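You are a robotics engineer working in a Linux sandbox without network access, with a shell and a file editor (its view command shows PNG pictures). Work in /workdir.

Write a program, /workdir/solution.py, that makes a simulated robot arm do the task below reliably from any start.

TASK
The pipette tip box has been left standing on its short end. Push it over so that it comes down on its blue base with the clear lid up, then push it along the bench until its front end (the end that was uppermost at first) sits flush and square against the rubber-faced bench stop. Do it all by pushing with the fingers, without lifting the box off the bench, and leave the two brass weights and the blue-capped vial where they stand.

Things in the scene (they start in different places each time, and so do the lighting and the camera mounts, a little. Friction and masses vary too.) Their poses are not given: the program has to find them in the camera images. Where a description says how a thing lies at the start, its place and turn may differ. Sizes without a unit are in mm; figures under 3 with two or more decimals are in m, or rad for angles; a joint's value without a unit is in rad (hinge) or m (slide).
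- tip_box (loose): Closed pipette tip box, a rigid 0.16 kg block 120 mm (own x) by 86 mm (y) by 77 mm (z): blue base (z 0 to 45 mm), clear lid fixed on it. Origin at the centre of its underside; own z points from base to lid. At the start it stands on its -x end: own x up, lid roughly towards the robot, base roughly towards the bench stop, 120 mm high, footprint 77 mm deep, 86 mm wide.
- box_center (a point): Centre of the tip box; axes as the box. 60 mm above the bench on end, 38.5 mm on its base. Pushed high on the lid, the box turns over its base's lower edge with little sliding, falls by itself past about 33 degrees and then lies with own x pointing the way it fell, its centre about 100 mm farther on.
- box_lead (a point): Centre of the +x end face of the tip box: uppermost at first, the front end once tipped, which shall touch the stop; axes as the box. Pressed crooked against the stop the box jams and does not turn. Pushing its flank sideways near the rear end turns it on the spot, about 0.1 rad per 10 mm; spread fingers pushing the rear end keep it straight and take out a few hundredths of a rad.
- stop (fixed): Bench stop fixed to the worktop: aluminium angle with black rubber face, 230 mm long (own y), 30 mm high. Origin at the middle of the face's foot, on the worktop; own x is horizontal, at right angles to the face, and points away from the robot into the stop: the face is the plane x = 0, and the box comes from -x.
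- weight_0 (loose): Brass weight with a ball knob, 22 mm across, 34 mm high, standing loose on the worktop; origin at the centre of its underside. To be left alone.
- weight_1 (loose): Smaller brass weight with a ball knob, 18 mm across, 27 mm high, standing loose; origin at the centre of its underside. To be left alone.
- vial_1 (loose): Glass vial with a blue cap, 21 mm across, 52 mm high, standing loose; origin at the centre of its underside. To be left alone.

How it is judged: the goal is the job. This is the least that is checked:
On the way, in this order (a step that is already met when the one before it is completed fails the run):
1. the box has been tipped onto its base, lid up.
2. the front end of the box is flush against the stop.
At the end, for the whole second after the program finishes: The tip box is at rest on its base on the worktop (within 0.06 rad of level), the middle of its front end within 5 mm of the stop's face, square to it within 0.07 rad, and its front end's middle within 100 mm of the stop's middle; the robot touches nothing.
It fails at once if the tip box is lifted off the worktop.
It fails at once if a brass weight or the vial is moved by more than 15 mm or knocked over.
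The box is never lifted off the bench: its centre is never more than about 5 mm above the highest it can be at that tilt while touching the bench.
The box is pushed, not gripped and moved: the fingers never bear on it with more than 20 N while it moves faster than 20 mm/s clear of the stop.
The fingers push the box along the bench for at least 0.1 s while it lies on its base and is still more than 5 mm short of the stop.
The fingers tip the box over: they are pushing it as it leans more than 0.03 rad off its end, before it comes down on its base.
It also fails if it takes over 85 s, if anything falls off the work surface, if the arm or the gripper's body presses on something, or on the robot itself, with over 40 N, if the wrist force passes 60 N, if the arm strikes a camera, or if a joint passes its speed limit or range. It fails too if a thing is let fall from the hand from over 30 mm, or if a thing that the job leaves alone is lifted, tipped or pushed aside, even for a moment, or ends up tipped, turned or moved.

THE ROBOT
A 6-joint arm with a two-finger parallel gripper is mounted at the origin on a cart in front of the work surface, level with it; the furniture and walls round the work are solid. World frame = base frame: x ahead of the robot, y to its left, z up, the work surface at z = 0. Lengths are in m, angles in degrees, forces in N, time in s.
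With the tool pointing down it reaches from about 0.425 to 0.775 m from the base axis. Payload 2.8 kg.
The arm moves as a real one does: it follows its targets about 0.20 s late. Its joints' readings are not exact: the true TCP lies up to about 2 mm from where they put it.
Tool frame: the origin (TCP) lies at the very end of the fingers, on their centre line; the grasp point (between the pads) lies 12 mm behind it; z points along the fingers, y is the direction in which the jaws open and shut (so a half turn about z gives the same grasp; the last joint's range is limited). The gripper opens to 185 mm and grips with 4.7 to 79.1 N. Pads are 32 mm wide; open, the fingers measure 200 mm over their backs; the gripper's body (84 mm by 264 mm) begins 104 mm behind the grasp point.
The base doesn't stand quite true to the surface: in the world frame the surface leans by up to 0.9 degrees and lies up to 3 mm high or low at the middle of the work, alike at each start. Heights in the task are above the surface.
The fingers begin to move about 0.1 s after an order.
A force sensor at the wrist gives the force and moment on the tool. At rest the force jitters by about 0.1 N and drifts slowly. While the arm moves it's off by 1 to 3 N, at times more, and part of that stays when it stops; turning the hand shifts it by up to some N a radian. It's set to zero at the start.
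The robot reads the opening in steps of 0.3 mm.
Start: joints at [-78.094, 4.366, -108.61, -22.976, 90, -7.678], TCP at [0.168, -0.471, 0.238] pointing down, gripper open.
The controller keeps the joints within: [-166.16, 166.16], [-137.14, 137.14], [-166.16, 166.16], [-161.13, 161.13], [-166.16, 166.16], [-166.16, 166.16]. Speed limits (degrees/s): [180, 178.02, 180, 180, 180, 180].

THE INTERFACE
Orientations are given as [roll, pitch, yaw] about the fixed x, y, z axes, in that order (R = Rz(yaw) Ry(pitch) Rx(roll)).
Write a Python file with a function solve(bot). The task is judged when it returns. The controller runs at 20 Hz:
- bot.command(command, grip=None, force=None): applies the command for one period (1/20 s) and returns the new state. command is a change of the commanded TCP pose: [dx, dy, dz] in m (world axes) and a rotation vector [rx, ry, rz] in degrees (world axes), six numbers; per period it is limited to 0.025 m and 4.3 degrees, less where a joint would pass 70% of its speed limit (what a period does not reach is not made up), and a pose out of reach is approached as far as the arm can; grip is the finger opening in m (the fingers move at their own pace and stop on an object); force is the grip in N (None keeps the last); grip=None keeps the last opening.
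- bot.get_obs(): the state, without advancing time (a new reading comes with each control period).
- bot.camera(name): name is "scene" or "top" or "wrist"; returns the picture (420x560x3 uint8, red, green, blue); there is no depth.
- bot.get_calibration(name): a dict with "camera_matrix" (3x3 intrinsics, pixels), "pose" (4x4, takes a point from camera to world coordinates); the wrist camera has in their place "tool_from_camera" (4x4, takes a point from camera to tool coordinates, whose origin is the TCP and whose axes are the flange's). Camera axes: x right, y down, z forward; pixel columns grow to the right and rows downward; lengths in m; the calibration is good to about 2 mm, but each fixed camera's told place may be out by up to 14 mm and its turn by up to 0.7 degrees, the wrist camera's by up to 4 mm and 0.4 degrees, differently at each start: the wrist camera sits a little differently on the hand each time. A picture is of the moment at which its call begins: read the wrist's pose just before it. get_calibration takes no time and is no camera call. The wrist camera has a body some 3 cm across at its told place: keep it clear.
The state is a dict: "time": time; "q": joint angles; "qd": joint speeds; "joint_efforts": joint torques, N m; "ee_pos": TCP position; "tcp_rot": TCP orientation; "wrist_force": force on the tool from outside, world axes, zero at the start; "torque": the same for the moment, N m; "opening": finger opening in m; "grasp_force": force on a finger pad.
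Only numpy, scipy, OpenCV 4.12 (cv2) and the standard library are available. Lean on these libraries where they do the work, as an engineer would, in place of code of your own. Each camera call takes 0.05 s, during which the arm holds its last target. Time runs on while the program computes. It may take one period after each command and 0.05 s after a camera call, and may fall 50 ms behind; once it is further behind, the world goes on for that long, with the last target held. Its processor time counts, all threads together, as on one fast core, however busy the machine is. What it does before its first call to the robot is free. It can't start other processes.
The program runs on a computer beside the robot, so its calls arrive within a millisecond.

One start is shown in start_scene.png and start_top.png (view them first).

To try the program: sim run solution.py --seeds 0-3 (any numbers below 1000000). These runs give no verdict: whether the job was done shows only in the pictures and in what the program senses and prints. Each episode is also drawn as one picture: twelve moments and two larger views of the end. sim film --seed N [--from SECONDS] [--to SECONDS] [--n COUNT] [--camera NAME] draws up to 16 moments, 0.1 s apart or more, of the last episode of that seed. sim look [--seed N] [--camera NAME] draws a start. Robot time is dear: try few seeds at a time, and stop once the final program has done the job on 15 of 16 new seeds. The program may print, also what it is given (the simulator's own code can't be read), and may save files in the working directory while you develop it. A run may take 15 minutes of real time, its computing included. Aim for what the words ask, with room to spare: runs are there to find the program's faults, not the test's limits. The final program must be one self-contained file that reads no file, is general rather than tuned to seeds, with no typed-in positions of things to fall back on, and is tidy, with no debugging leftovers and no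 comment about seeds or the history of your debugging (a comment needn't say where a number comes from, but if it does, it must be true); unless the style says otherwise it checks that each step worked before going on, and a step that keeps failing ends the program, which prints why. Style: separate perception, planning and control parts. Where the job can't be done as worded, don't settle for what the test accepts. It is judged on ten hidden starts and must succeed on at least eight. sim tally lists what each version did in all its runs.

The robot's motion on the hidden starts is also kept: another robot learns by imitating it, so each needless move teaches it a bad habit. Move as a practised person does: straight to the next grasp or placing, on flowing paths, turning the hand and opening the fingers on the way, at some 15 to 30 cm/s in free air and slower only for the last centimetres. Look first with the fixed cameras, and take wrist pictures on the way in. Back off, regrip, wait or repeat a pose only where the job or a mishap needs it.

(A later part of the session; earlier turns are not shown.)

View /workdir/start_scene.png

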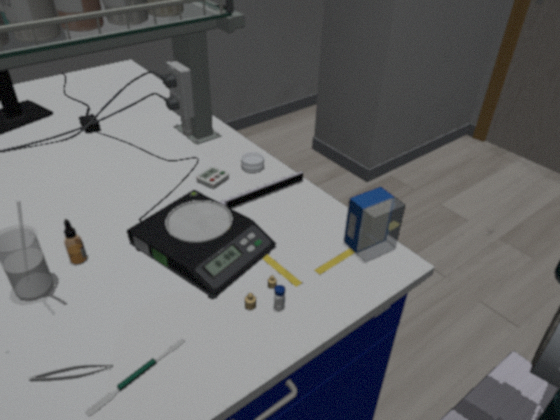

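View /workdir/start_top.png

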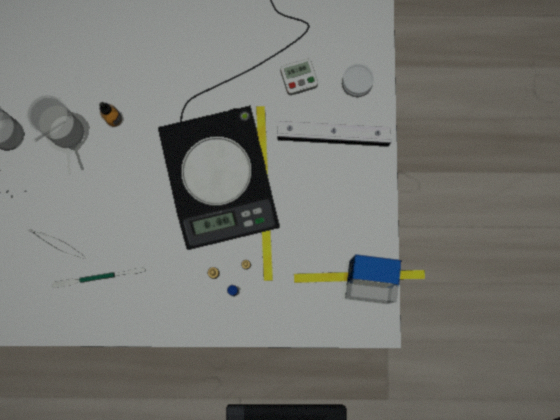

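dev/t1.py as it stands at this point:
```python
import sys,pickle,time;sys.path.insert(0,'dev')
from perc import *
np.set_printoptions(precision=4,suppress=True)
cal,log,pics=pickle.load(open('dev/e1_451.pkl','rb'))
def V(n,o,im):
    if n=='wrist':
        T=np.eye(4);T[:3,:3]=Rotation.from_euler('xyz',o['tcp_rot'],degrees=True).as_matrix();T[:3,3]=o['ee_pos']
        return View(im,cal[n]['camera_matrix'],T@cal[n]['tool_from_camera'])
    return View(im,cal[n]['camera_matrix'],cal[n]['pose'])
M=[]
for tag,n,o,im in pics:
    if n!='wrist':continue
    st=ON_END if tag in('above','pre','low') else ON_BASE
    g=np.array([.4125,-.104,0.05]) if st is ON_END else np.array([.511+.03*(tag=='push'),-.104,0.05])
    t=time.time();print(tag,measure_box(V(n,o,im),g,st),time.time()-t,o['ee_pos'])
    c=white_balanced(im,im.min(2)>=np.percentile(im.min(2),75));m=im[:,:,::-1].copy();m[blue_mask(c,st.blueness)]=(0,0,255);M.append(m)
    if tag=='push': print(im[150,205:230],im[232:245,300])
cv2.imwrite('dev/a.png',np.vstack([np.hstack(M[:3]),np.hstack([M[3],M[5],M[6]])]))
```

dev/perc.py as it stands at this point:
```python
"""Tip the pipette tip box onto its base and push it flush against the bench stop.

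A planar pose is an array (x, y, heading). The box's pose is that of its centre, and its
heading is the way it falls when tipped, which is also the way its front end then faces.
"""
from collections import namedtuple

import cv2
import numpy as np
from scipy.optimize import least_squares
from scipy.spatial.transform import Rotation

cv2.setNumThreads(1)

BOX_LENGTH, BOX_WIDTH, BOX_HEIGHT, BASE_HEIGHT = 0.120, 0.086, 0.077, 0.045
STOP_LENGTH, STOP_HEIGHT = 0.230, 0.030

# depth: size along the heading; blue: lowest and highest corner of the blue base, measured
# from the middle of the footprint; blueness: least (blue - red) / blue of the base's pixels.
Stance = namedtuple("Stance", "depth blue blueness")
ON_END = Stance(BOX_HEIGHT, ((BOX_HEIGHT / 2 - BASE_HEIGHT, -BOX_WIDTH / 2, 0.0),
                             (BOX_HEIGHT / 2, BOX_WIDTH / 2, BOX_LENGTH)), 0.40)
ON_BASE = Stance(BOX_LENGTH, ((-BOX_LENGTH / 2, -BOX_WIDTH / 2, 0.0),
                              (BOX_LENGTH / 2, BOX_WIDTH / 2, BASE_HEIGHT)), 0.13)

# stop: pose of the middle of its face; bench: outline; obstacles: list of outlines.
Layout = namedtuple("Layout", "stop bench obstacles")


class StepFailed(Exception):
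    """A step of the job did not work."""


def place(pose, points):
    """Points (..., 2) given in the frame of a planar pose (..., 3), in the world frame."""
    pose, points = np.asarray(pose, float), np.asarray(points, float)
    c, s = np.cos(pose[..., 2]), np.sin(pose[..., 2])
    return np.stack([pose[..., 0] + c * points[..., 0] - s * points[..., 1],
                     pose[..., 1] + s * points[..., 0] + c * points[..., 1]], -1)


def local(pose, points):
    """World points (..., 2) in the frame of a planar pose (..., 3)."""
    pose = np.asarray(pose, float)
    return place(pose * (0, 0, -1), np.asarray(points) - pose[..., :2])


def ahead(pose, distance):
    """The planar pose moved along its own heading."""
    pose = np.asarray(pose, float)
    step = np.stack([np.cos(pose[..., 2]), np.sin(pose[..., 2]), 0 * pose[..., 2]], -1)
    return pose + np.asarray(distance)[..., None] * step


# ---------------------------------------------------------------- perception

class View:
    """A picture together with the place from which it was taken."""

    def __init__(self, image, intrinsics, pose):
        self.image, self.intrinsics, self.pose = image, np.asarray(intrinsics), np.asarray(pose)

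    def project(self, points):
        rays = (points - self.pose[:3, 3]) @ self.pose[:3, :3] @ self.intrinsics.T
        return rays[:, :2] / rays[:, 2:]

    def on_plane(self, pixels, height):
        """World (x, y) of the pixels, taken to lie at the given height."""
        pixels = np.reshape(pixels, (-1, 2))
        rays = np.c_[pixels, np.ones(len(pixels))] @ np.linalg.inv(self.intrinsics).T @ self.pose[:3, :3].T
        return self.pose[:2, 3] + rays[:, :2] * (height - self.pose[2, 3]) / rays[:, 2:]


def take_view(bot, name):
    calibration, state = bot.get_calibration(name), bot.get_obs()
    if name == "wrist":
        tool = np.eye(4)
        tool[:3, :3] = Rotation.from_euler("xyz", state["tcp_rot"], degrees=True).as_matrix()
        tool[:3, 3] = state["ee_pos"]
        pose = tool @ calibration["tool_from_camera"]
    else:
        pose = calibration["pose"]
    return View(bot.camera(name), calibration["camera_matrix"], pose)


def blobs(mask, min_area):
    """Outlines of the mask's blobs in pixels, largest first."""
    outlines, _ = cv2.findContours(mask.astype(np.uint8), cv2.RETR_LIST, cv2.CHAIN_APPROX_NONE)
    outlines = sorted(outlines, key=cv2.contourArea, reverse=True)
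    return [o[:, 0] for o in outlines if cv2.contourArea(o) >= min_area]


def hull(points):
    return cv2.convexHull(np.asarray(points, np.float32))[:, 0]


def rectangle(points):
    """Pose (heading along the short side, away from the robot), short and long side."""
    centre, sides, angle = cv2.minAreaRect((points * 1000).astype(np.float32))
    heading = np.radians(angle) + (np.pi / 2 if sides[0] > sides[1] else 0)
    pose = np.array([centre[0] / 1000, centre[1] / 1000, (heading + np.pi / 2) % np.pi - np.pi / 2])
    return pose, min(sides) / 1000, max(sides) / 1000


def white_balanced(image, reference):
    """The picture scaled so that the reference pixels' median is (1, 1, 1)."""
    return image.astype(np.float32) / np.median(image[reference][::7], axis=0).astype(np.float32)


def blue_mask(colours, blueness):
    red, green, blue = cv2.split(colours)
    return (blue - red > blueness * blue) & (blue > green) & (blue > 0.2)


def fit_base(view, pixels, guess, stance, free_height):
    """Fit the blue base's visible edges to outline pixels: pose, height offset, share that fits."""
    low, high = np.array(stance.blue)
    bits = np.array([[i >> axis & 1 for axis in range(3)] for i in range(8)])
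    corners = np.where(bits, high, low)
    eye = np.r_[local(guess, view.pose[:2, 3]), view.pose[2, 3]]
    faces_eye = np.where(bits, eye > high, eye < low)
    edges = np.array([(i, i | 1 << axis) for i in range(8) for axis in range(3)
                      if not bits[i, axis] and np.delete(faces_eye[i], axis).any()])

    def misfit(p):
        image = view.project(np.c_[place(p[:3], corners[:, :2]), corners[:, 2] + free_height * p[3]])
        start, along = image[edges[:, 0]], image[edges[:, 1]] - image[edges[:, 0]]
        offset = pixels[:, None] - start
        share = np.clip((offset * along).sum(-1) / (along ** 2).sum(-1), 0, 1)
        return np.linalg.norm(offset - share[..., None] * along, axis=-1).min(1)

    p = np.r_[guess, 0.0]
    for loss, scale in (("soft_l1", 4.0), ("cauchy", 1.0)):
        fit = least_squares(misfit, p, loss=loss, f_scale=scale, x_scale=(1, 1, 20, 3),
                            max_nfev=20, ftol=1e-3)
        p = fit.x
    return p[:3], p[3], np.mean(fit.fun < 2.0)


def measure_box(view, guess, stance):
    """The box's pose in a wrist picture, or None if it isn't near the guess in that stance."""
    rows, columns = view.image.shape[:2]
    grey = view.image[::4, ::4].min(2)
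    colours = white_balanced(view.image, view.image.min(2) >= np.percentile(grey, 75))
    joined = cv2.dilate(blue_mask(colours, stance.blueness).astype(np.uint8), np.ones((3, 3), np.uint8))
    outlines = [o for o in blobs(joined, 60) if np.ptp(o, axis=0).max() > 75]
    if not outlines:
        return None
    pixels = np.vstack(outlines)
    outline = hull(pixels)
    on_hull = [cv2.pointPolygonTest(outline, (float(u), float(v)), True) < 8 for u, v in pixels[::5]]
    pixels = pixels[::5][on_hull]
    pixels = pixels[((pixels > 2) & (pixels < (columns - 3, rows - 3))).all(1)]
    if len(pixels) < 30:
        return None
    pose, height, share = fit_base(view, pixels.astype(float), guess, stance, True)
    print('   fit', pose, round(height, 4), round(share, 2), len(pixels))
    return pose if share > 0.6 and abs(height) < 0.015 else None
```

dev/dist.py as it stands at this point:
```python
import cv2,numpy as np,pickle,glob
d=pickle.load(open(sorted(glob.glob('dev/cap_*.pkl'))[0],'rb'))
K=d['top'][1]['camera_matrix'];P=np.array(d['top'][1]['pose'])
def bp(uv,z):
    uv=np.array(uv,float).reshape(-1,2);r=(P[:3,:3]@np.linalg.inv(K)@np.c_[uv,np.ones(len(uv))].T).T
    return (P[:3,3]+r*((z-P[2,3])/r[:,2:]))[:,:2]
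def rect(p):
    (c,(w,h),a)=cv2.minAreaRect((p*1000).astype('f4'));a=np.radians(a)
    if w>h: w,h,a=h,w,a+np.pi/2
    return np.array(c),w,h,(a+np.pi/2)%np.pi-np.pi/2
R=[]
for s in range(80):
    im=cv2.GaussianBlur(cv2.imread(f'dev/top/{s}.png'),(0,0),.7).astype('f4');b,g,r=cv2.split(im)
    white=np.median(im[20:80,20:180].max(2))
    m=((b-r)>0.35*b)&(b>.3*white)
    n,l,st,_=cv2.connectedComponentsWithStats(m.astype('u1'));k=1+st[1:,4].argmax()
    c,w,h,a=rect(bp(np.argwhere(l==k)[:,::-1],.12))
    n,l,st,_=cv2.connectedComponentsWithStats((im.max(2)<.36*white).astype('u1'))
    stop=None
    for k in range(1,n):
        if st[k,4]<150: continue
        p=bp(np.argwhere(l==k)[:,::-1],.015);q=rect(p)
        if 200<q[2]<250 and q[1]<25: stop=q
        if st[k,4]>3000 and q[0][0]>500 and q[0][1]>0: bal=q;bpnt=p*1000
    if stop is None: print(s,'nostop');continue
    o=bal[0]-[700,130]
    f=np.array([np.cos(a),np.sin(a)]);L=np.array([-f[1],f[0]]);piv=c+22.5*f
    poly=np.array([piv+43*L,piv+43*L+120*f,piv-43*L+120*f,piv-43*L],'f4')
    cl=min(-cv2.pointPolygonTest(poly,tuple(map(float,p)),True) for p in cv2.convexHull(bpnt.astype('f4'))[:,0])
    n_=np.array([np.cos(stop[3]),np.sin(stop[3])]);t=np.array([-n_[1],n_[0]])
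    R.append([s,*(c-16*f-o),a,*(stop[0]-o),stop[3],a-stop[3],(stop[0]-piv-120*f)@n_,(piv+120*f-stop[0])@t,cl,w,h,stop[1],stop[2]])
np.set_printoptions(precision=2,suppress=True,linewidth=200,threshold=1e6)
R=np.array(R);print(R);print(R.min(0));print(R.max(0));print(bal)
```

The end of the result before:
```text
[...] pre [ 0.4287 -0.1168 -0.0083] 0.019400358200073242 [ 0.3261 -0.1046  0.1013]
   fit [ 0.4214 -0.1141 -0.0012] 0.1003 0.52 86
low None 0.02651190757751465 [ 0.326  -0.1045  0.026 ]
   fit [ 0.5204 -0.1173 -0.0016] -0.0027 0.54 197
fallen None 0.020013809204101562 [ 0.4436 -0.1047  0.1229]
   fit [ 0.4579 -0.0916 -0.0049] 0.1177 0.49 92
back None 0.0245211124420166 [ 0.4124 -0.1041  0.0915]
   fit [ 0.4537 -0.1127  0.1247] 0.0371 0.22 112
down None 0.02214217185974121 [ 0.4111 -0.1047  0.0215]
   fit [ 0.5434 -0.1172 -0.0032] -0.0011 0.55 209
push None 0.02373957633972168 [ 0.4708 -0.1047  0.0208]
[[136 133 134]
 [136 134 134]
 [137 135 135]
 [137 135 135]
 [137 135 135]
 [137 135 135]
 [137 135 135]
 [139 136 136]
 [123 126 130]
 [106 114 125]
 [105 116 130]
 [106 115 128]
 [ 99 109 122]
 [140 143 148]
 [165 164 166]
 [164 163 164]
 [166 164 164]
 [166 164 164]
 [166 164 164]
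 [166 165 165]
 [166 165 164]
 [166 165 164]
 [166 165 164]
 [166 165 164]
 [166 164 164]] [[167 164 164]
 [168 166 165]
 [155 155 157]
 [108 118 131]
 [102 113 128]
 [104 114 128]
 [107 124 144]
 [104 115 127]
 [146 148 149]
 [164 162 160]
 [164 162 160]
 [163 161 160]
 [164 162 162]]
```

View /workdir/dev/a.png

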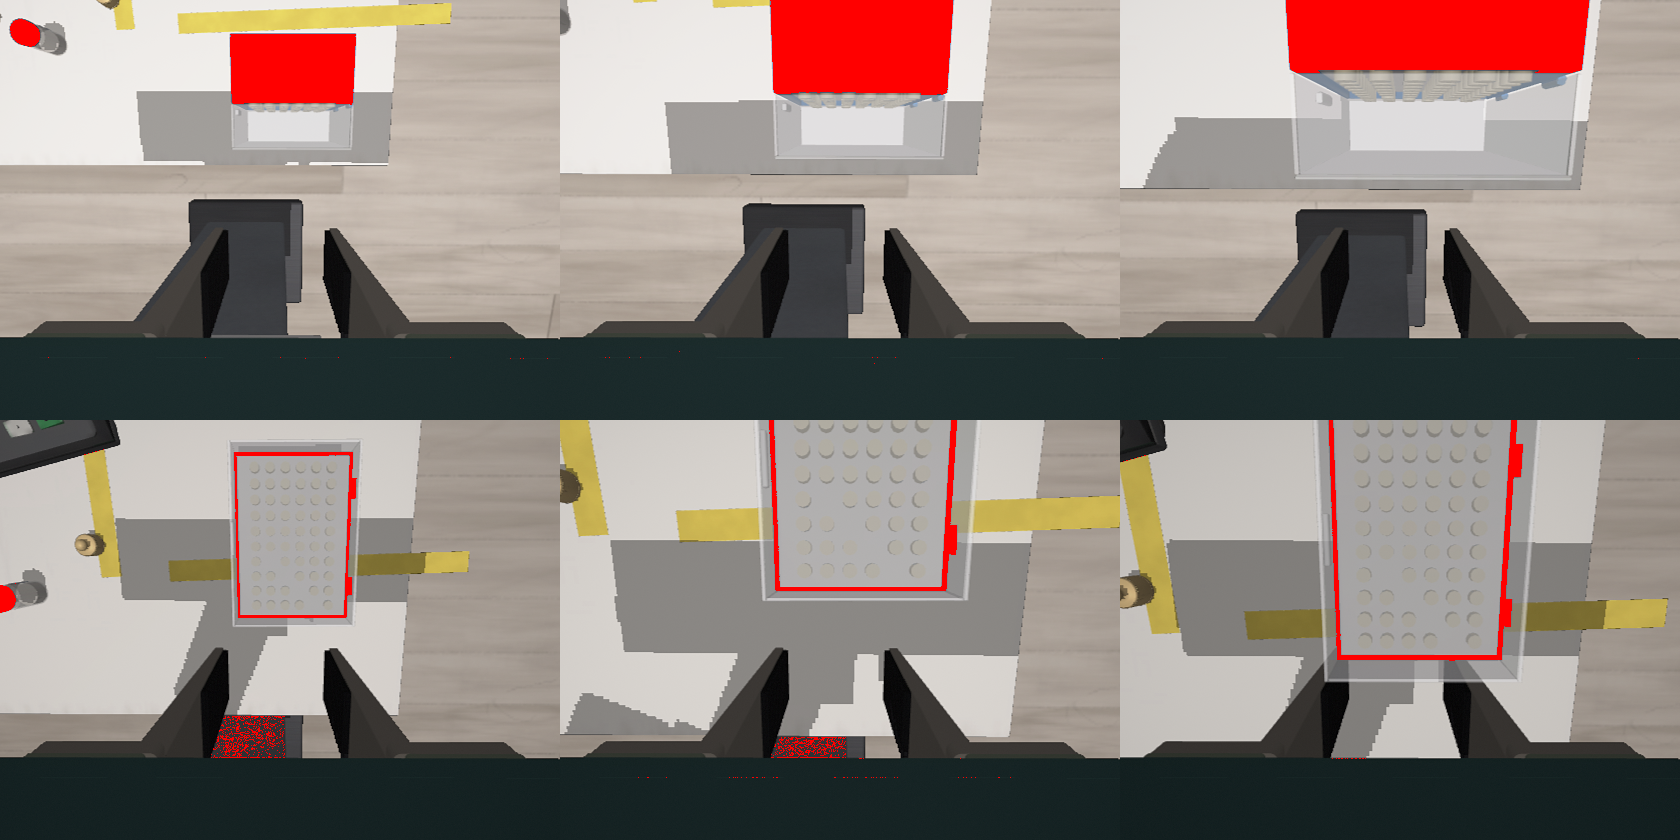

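```bash
cd /workdir; python3 - <<'E'
s=open('dev/perc.py').read()
s=s[:s.index('def blobs(')]
s=s.replace('''# depth: size along the heading; blue: lowest and highest corner of the blue base, measured
# from the middle of the footprint; blueness: least (blue - red) / blue of the base's pixels.
Stance = namedtuple("Stance", "depth blue blueness")
ON_END = Stance(BOX_HEIGHT, ((BOX_HEIGHT / 2 - BASE_HEIGHT, -BOX_WIDTH / 2, 0.0),
                             (BOX_HEIGHT / 2, BOX_WIDTH / 2, BOX_LENGTH)), 0.40)
ON_BASE = Stance(BOX_LENGTH, ((-BOX_LENGTH / 2, -BOX_WIDTH / 2, 0.0),
                              (BOX_LENGTH / 2, BOX_WIDTH / 2, BASE_HEIGHT)), 0.13)
''','''# depth: the box's size along its heading; blue_depth, blue_height: size of the blue base, which
# reaches to the front; blueness: least (blue - red) / blue of the base as seen from above.
Stance = namedtuple("Stance", "depth blue_depth blue_height blueness")
ON_END = Stance(BOX_HEIGHT, BASE_HEIGHT, BOX_LENGTH, 0.40)
ON_BASE = Stance(BOX_LENGTH, BOX_LENGTH, BASE_HEIGHT, 0.10)
''')
s+='''def blobs(mask, min_area):
    """Outer outlines of the mask's blobs in pixels, largest first."""
    outlines, _ = cv2.findContours(mask.astype(np.uint8), cv2.RETR_EXTERNAL, cv2.CHAIN_APPROX_NONE)
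    outlines = sorted(outlines, key=cv2.contourArea, reverse=True)
    return [o[:, 0] for o in outlines if cv2.contourArea(o) >= min_area]


def hull(points):
    return cv2.convexHull(np.asarray(points, np.float32))[:, 0]


def region(shape, pixels):
    """Mask of the pixels' convex hull."""
    return cv2.fillConvexPoly(np.zeros(shape[:2], np.uint8), hull(pixels).astype(np.int32), 1) > 0


def rectangle(points):
    """Pose (heading along the short side, away from the robot), short side and long side."""
    centre, sides, angle = cv2.minAreaRect((points * 1000).astype(np.float32))
    heading = np.radians(angle) + (np.pi / 2 if sides[0] > sides[1] else 0)
    pose = np.array([centre[0] / 1000, centre[1] / 1000, (heading + np.pi / 2) % np.pi - np.pi / 2])
    return pose, min(sides) / 1000, max(sides) / 1000


def white_balanced(image, area):
    """The picture scaled so that the light greys within the area come to (1, 1, 1)."""
    sample = image[::3, ::3][area[::3, ::3]].astype(np.float32)
    brightest, darkest = sample.max(1), sample.min(1)
    grey = sample[(darkest > 0.75 * brightest) & (darkest > 50) & (brightest < 250)]
    return image / (np.median(grey, axis=0) if len(grey) else np.full(3, 255, np.float32))


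def blue_mask(colours, blueness):
    red, green, blue = cv2.split(colours)
    return (blue - red > blueness * blue) & (blue > green) & (blue > 0.25)


CORNER_BITS = np.array([[i >> axis & 1 for axis in range(3)] for i in range(8)])


def base_corners(stance, margin=0.0):
    """Corners of the blue base, measured from the middle of the box's footprint."""
    low = (stance.depth / 2 - stance.blue_depth - margin, -BOX_WIDTH / 2 - margin, 0)
    high = (stance.depth / 2 + margin, BOX_WIDTH / 2 + margin, stance.blue_height)
    return np.where(CORNER_BITS, high, low)


def project_corners(view, pose, corners, lift=0.0):
    return view.project(np.c_[place(pose, corners[:, :2]), corners[:, 2] + lift])


def fit_base(view, pixels, guess, stance):
    """Fit the blue base's visible edges to an outline: pose, lift, share of the outline that fits."""
    corners = base_corners(stance)
    eye = np.r_[local(guess, view.pose[:2, 3]), view.pose[2, 3]]
    seen = np.where(CORNER_BITS, eye > corners[7], eye < corners[0])
    if stance is ON_END:
        seen[CORNER_BITS[:, 0] == 0, 0] = False      # the side under the lid is grey
    edges = np.array([(i, i | 1 << axis) for i in range(8) for axis in range(3)
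                      if not CORNER_BITS[i, axis] and np.delete(seen[i], axis).any()])

    def misfit(p):
        image = project_corners(view, p[:3], corners, p[3])
        start, along = image[edges[:, 0]], image[edges[:, 1]] - image[edges[:, 0]]
        offset = pixels[:, None] - start
        share = np.clip((offset * along).sum(-1) / (along ** 2).sum(-1), 0, 1)
        return np.r_[np.linalg.norm(offset - share[..., None] * along, axis=-1).min(1), p[3] / 0.005]

    p = np.r_[guess, 0.0]
    for loss, scale in (("soft_l1", 4.0), ("cauchy", 1.0)):
        fit = least_squares(misfit, p, loss=loss, f_scale=scale, x_scale=(1, 1, 20, 3),
                            max_nfev=20, ftol=1e-3)
        p = fit.x
    return p[:3], p[3], np.mean(fit.fun < 2.0)


def measure_box(view, guess, stance):
    """The box's pose in a wrist picture, or None if it isn't near the guess in that stance."""
    area = region(view.image.shape, project_corners(view, guess, base_corners(stance, 0.035)))
    mask = blue_mask(white_balanced(view.image, area), stance.blueness) & area
    mask = cv2.morphologyEx(mask.astype(np.uint8), cv2.MORPH_CLOSE, np.ones((5, 5), np.uint8))
    mask[0] = area[0]                                # closes a rim that runs out of the picture
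    outlines = blobs(mask, 3000)
    if not outlines:
        return None
    pixels = outlines[0][::4]
    pixels = pixels[((pixels > 2) & (pixels < np.array(mask.shape[::-1]) - 3)).all(1)]
    if len(pixels) < 30:
        return None
    pose, lift, share = fit_base(view, pixels.astype(float), guess, stance)
    print('   fit', pose.round(4), round(lift, 4), round(share, 2), len(pixels))#DBG
    return pose if share > 0.6 and abs(lift) < 0.015 else None


def find_stop(view, outlines):
    """Pose of the stop's face, from the dark outline that has the size of its rubber strip."""
    for outline in outlines:
        pose, thickness, length = rectangle(view.on_plane(outline, STOP_HEIGHT / 2))
        if abs(length - STOP_LENGTH) < 0.025 and thickness < 0.02:
            points = view.on_plane(outline, STOP_HEIGHT / 2)
            points = points[np.abs(local(pose, points)[:, 1]) < 0.45 * length]
            across, along = local(pose, points).T
            slope, offset = np.polyfit(along, across, 1)
            return ahead(pose, offset) - (0, 0, np.arctan(slope)), outline
    raise StepFailed("the bench stop is not in the top picture")


def survey(view):
    """The upright box's pose and the layout around it, from the top camera's picture."""
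    image = cv2.GaussianBlur(view.image, (0, 0), 0.7)
    paleness = image.min(2)
    threshold, _ = cv2.threshold(paleness, 0, 1, cv2.THRESH_OTSU)
    bench_outline = hull(blobs(paleness > threshold, 0)[0])
    bench = region(image.shape, bench_outline)
    colours = white_balanced(image, bench)
    red, green, blue = cv2.split(colours)

    blue_things = blobs(blue_mask(colours, ON_END.blueness) & bench, 20)
    if not blue_things:
        raise StepFailed("the box is not in the top picture")
    end_face, _, width = rectangle(view.on_plane(blue_things[0], BOX_LENGTH))
    if abs(width - BOX_WIDTH) > 0.02:
        raise StepFailed("nothing in the top picture looks like the box on its end")
    guess = ahead(end_face, (BASE_HEIGHT - BOX_HEIGHT) / 2)
    box = fit_base(view, blue_things[0].astype(float), guess, ON_END)[0]

    dark_things = blobs((colours.max(2) < 0.4) & bench & ~region(image.shape, blue_things[0]), 100)
    stop, rubber = find_stop(view, dark_things)
    brass_things = blobs((red - blue > 0.3 * red) & (red - green > 0.27 * (red - blue)) & bench, 15)
    others = blue_things[1:] + brass_things + [o for o in dark_things if o is not rubber and cv2.contourArea(o) > 2000]
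    obstacles = [hull(view.on_plane(o, 0.03)) for o in others]
    return box, Layout(stop, view.on_plane(bench_outline, 0.0), obstacles)
'''
open('dev/perc.py','w').write(s)
E
python3 dev/t1.py
cat > dev/t2.py <<'E'
import sys,pickle,time,glob;sys.path.insert(0,'dev')
from perc import *
np.set_printoptions(precision=3,suppress=True)
d=pickle.load(open(sorted(glob.glob('dev/cap_*.pkl'))[0],'rb'));c=d['top'][1]
M=[];out={}
for s in range(80):
    im=cv2.imread(f'dev/top/{s}.png');v=View(im[:,:,::-1].copy(),c['camera_matrix'],c['pose'])
    t=time.time()
    try: b,L=survey(v)
    except StepFailed as e: print(s,e);continue
    out[s]=(b,L)
    if s<12:print(s,b,L.stop,len(L.obstacles),round(time.time()-t,3))
    im=cv2.resize(im,None,fx=1,fy=1)
    dr=lambda p,z,col:cv2.polylines(im,[(v.project(np.c_[p,np.full(len(p),z)])*16).astype('i4')],True,col,1,cv2.LINE_AA,4)
    dr(L.bench,0,(0,255,0))
    for o in L.obstacles:dr(o,.03,(0,0,255))
    dr(place(b,base_corners(ON_END)[[4,5,7,6],:2]),.12,(255,0,255));dr(place(L.stop,[[0,-.115],[0,.115]]),.015,(0,255,255))
    M.append(im[90:370,170:440])
pickle.dump({k:(b,tuple(L)) for k,(b,L) in out.items()},open('dev/layouts.pkl','wb'))
M+=[M[0]*0]*5
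cv2.imwrite('dev/a.png',np.vstack([np.hstack(M[i*7:i*7+7]) for i in range(6)]))
cv2.imwrite('dev/b.png',np.vstack([np.hstack(M[i*7:i*7+7]) for i in range(6,len(M)//7)]))
E
python3 dev/t2.py
```

View /workdir/dev/a.png

```text
   fit [ 0.4197 -0.1169 -0.0043] -0.0068 1.0 96
above [ 0.4197 -0.1169 -0.0043] 0.013446807861328125 [ 0.3261 -0.1052  0.1811]
   fit [ 0.4194 -0.1169 -0.0078] -0.0038 1.0 88
pre [ 0.4194 -0.1169 -0.0078] 0.01098775863647461 [ 0.3261 -0.1046  0.1013]
   fit [ 0.419  -0.117  -0.0024] -0.0011 0.86 107
low [ 0.419  -0.117  -0.0024] 0.011855363845825195 [ 0.326  -0.1045  0.026 ]
   fit [ 0.5198 -0.1174  0.0004] -0.0031 0.92 142
fallen [ 0.5198 -0.1174  0.0004] 0.008701801300048828 [ 0.4436 -0.1047  0.1229]
   fit [ 0.5197 -0.1175 -0.0005] -0.0057 0.9 112
back [ 0.5197 -0.1175 -0.0005] 0.011576414108276367 [ 0.4124 -0.1041  0.0915]
   fit [ 0.5192 -0.1175 -0.001 ] -0.0026 0.93 129
down [ 0.5192 -0.1175 -0.001 ] 0.012224912643432617 [ 0.4111 -0.1047  0.0215]
   fit [ 0.5432 -0.1172 -0.003 ] -0.003 0.88 165
push [ 0.5432 -0.1172 -0.003 ] 0.01247096061706543 [ 0.4708 -0.1047  0.0208]
[[136 133 134]
 [136 134 134]
 [137 135 135]
 [137 135 135]
 [137 135 135]
 [137 135 135]
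 [137 135 135]
 [139 136 136]
 [123 126 130]
 [106 114 125]
 [105 116 130]
 [106 115 128]
 [ 99 109 122]
 [140 143 148]
 [165 164 166]
 [164 163 164]
 [166 164 164]
 [166 164 164]
 [166 164 164]
 [166 165 165]
 [166 165 164]
 [166 165 164]
 [166 165 164]
 [166 165 164]
 [166 164 164]] [[167 164 164]
 [168 166 165]
 [155 155 157]
 [108 118 131]
 [102 113 128]
 [104 114 128]
 [107 124 144]
 [104 115 127]
 [146 148 149]
 [164 162 160]
 [164 162 160]
 [163 161 160]
 [164 162 162]]
0 [ 0.452 -0.029  0.307] [ 0.728 -0.1   -0.14 ] 6 0.032
1 [ 0.48  -0.114 -0.169] [ 0.753 -0.076  0.107] 6 0.025
2 [ 0.462 -0.029 -0.128] [ 0.734 -0.075 -0.085] 6 0.029
3 [ 0.457 -0.065 -0.207] [ 0.716 -0.092  0.019] 6 0.025
4 [ 0.448 -0.085 -0.07 ] [ 0.733 -0.057 -0.091] 4 0.026
5 [ 0.417 -0.042 -0.069] [ 0.728 -0.076 -0.049] 4 0.026
6 [ 0.526 -0.074 -0.193] [ 0.745 -0.081 -0.066] 4 0.025
7 [ 0.466 -0.011  0.289] [ 0.766 -0.05  -0.07 ] 6 0.032
8 [ 0.438 -0.107 -0.115] [ 0.704 -0.072  0.076] 4 0.026
9 [ 0.527 -0.069  0.254] [ 0.748 -0.092  0.04 ] 6 0.025
10 [ 0.454 -0.128  0.134] [ 0.769 -0.041 -0.076] 6 0.025
11 [ 0.441 -0.098 -0.216] [ 0.692 -0.09  -0.14 ] 6 0.025
13 the bench stop is not in the top picture
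20 nothing in the top picture looks like the box on its end
21 the bench stop is not in the top picture
30 the bench stop is not in the top picture
41 the bench stop is not in the top picture
65 the bench stop is not in the top picture
```

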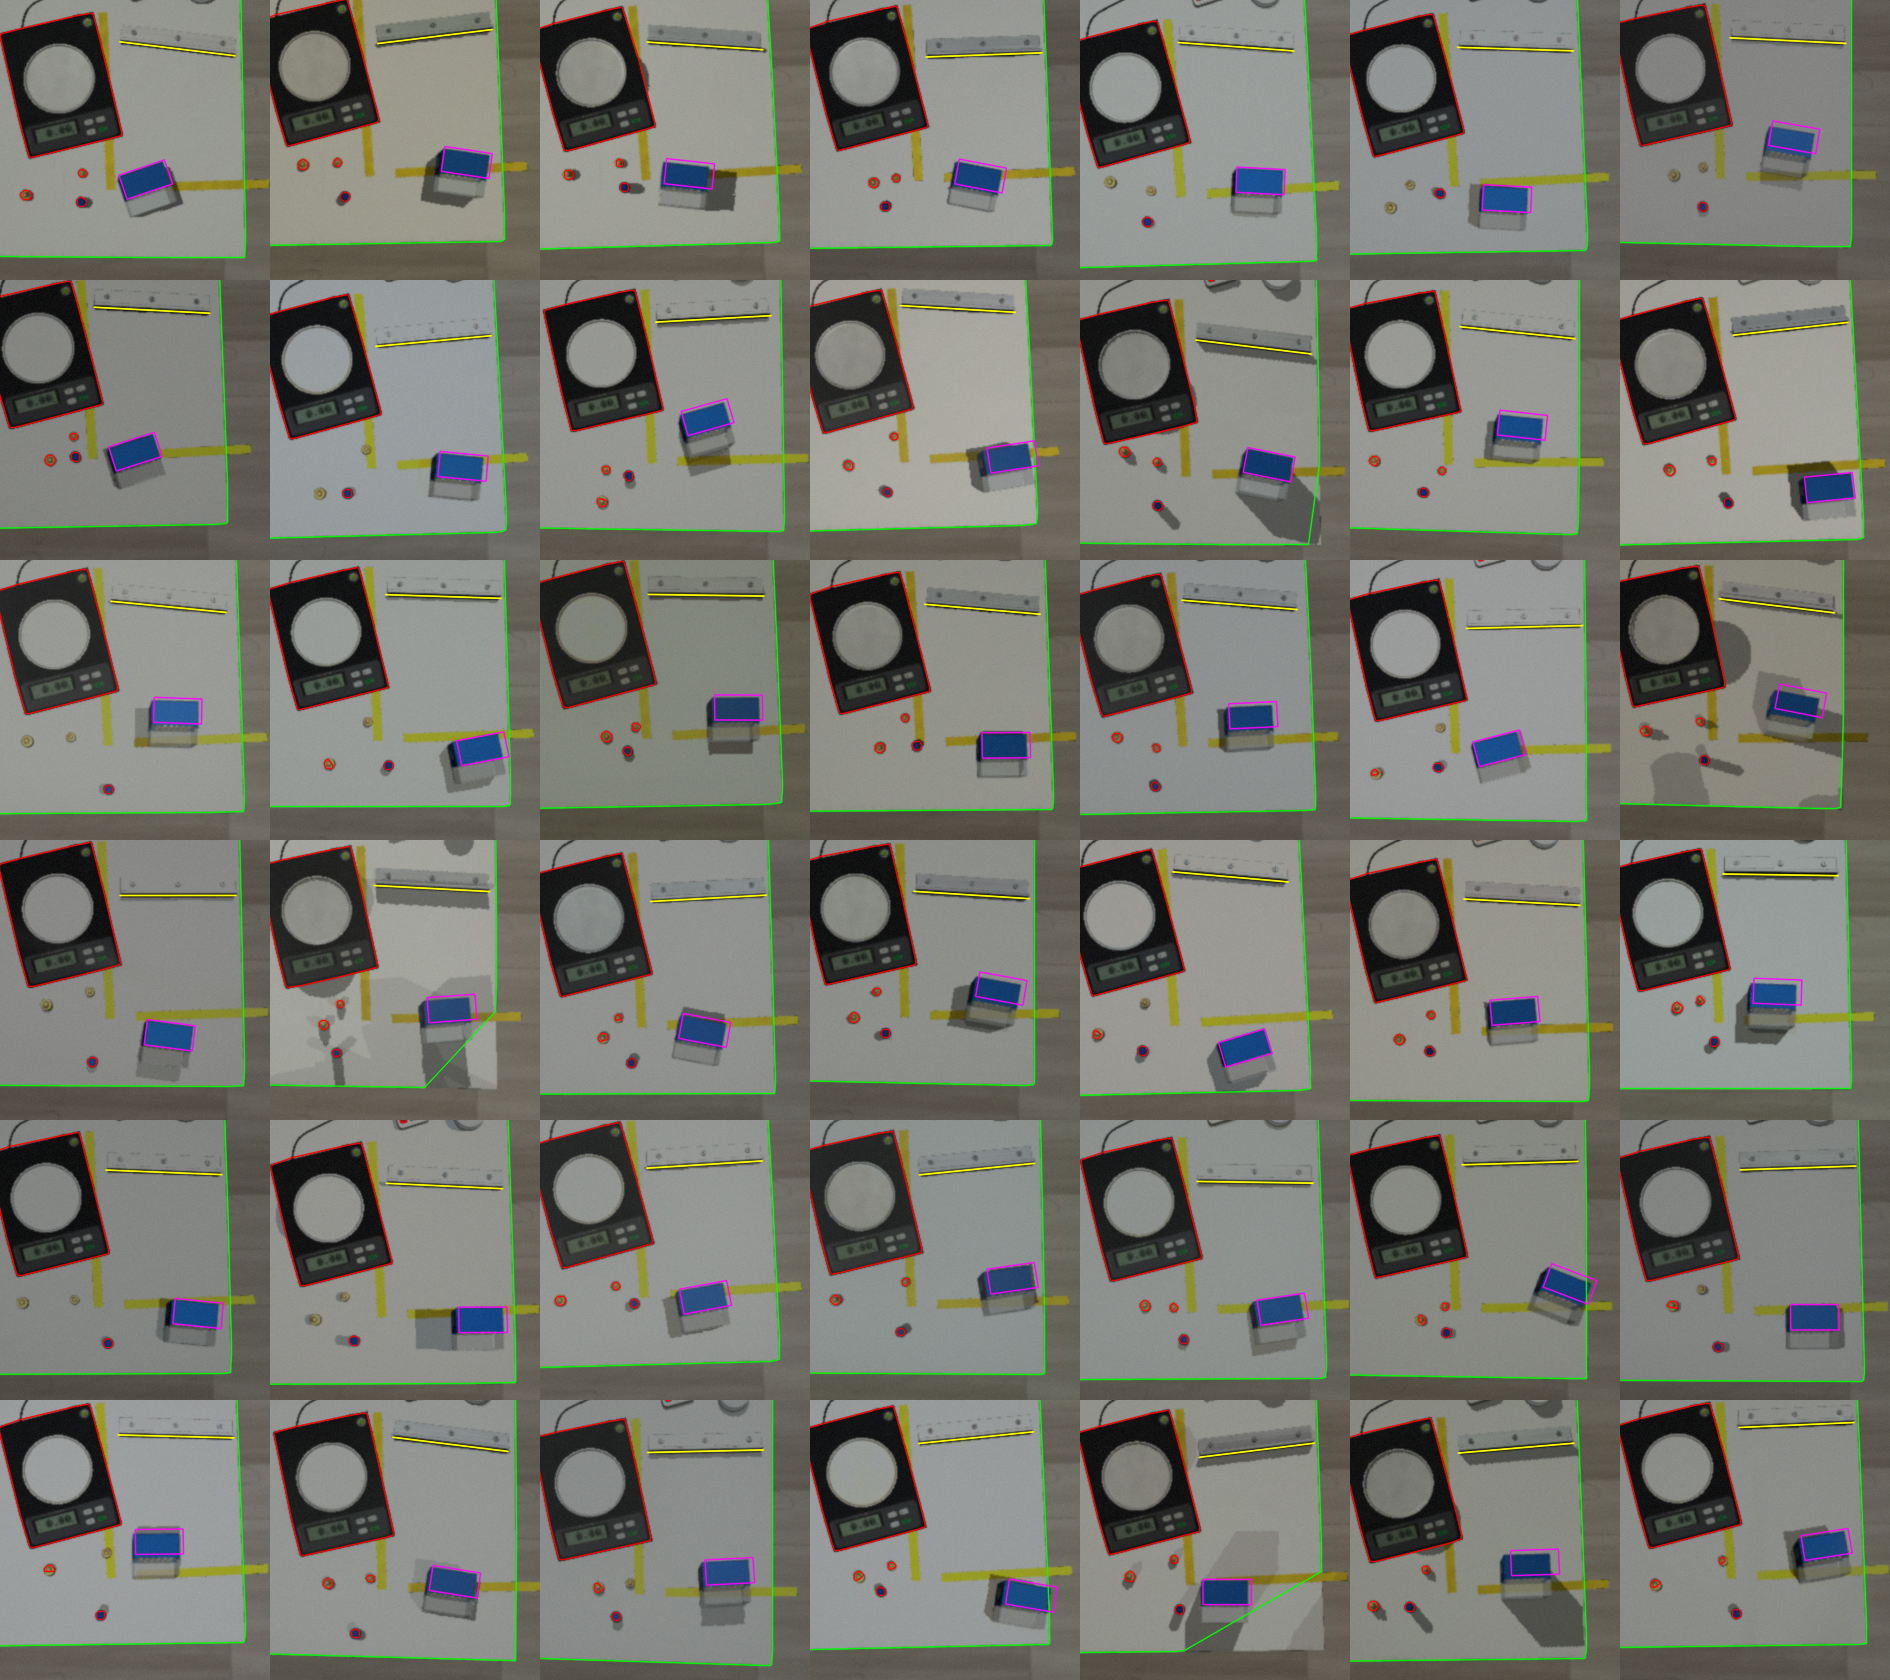

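```bash
cd /workdir; python3 -c "
import cv2,numpy as np
L=[cv2.resize(cv2.imread(f'dev/top/{i}.png')[90:350,170:440],None,fx=2,fy=2,interpolation=cv2.INTER_CUBIC) for i in (13,20,21,30,41,65,54,71)]
cv2.imwrite('dev/a.png',np.vstack([np.hstack(L[:4]),np.hstack(L[4:])]))
"
```

View /workdir/dev/a.png

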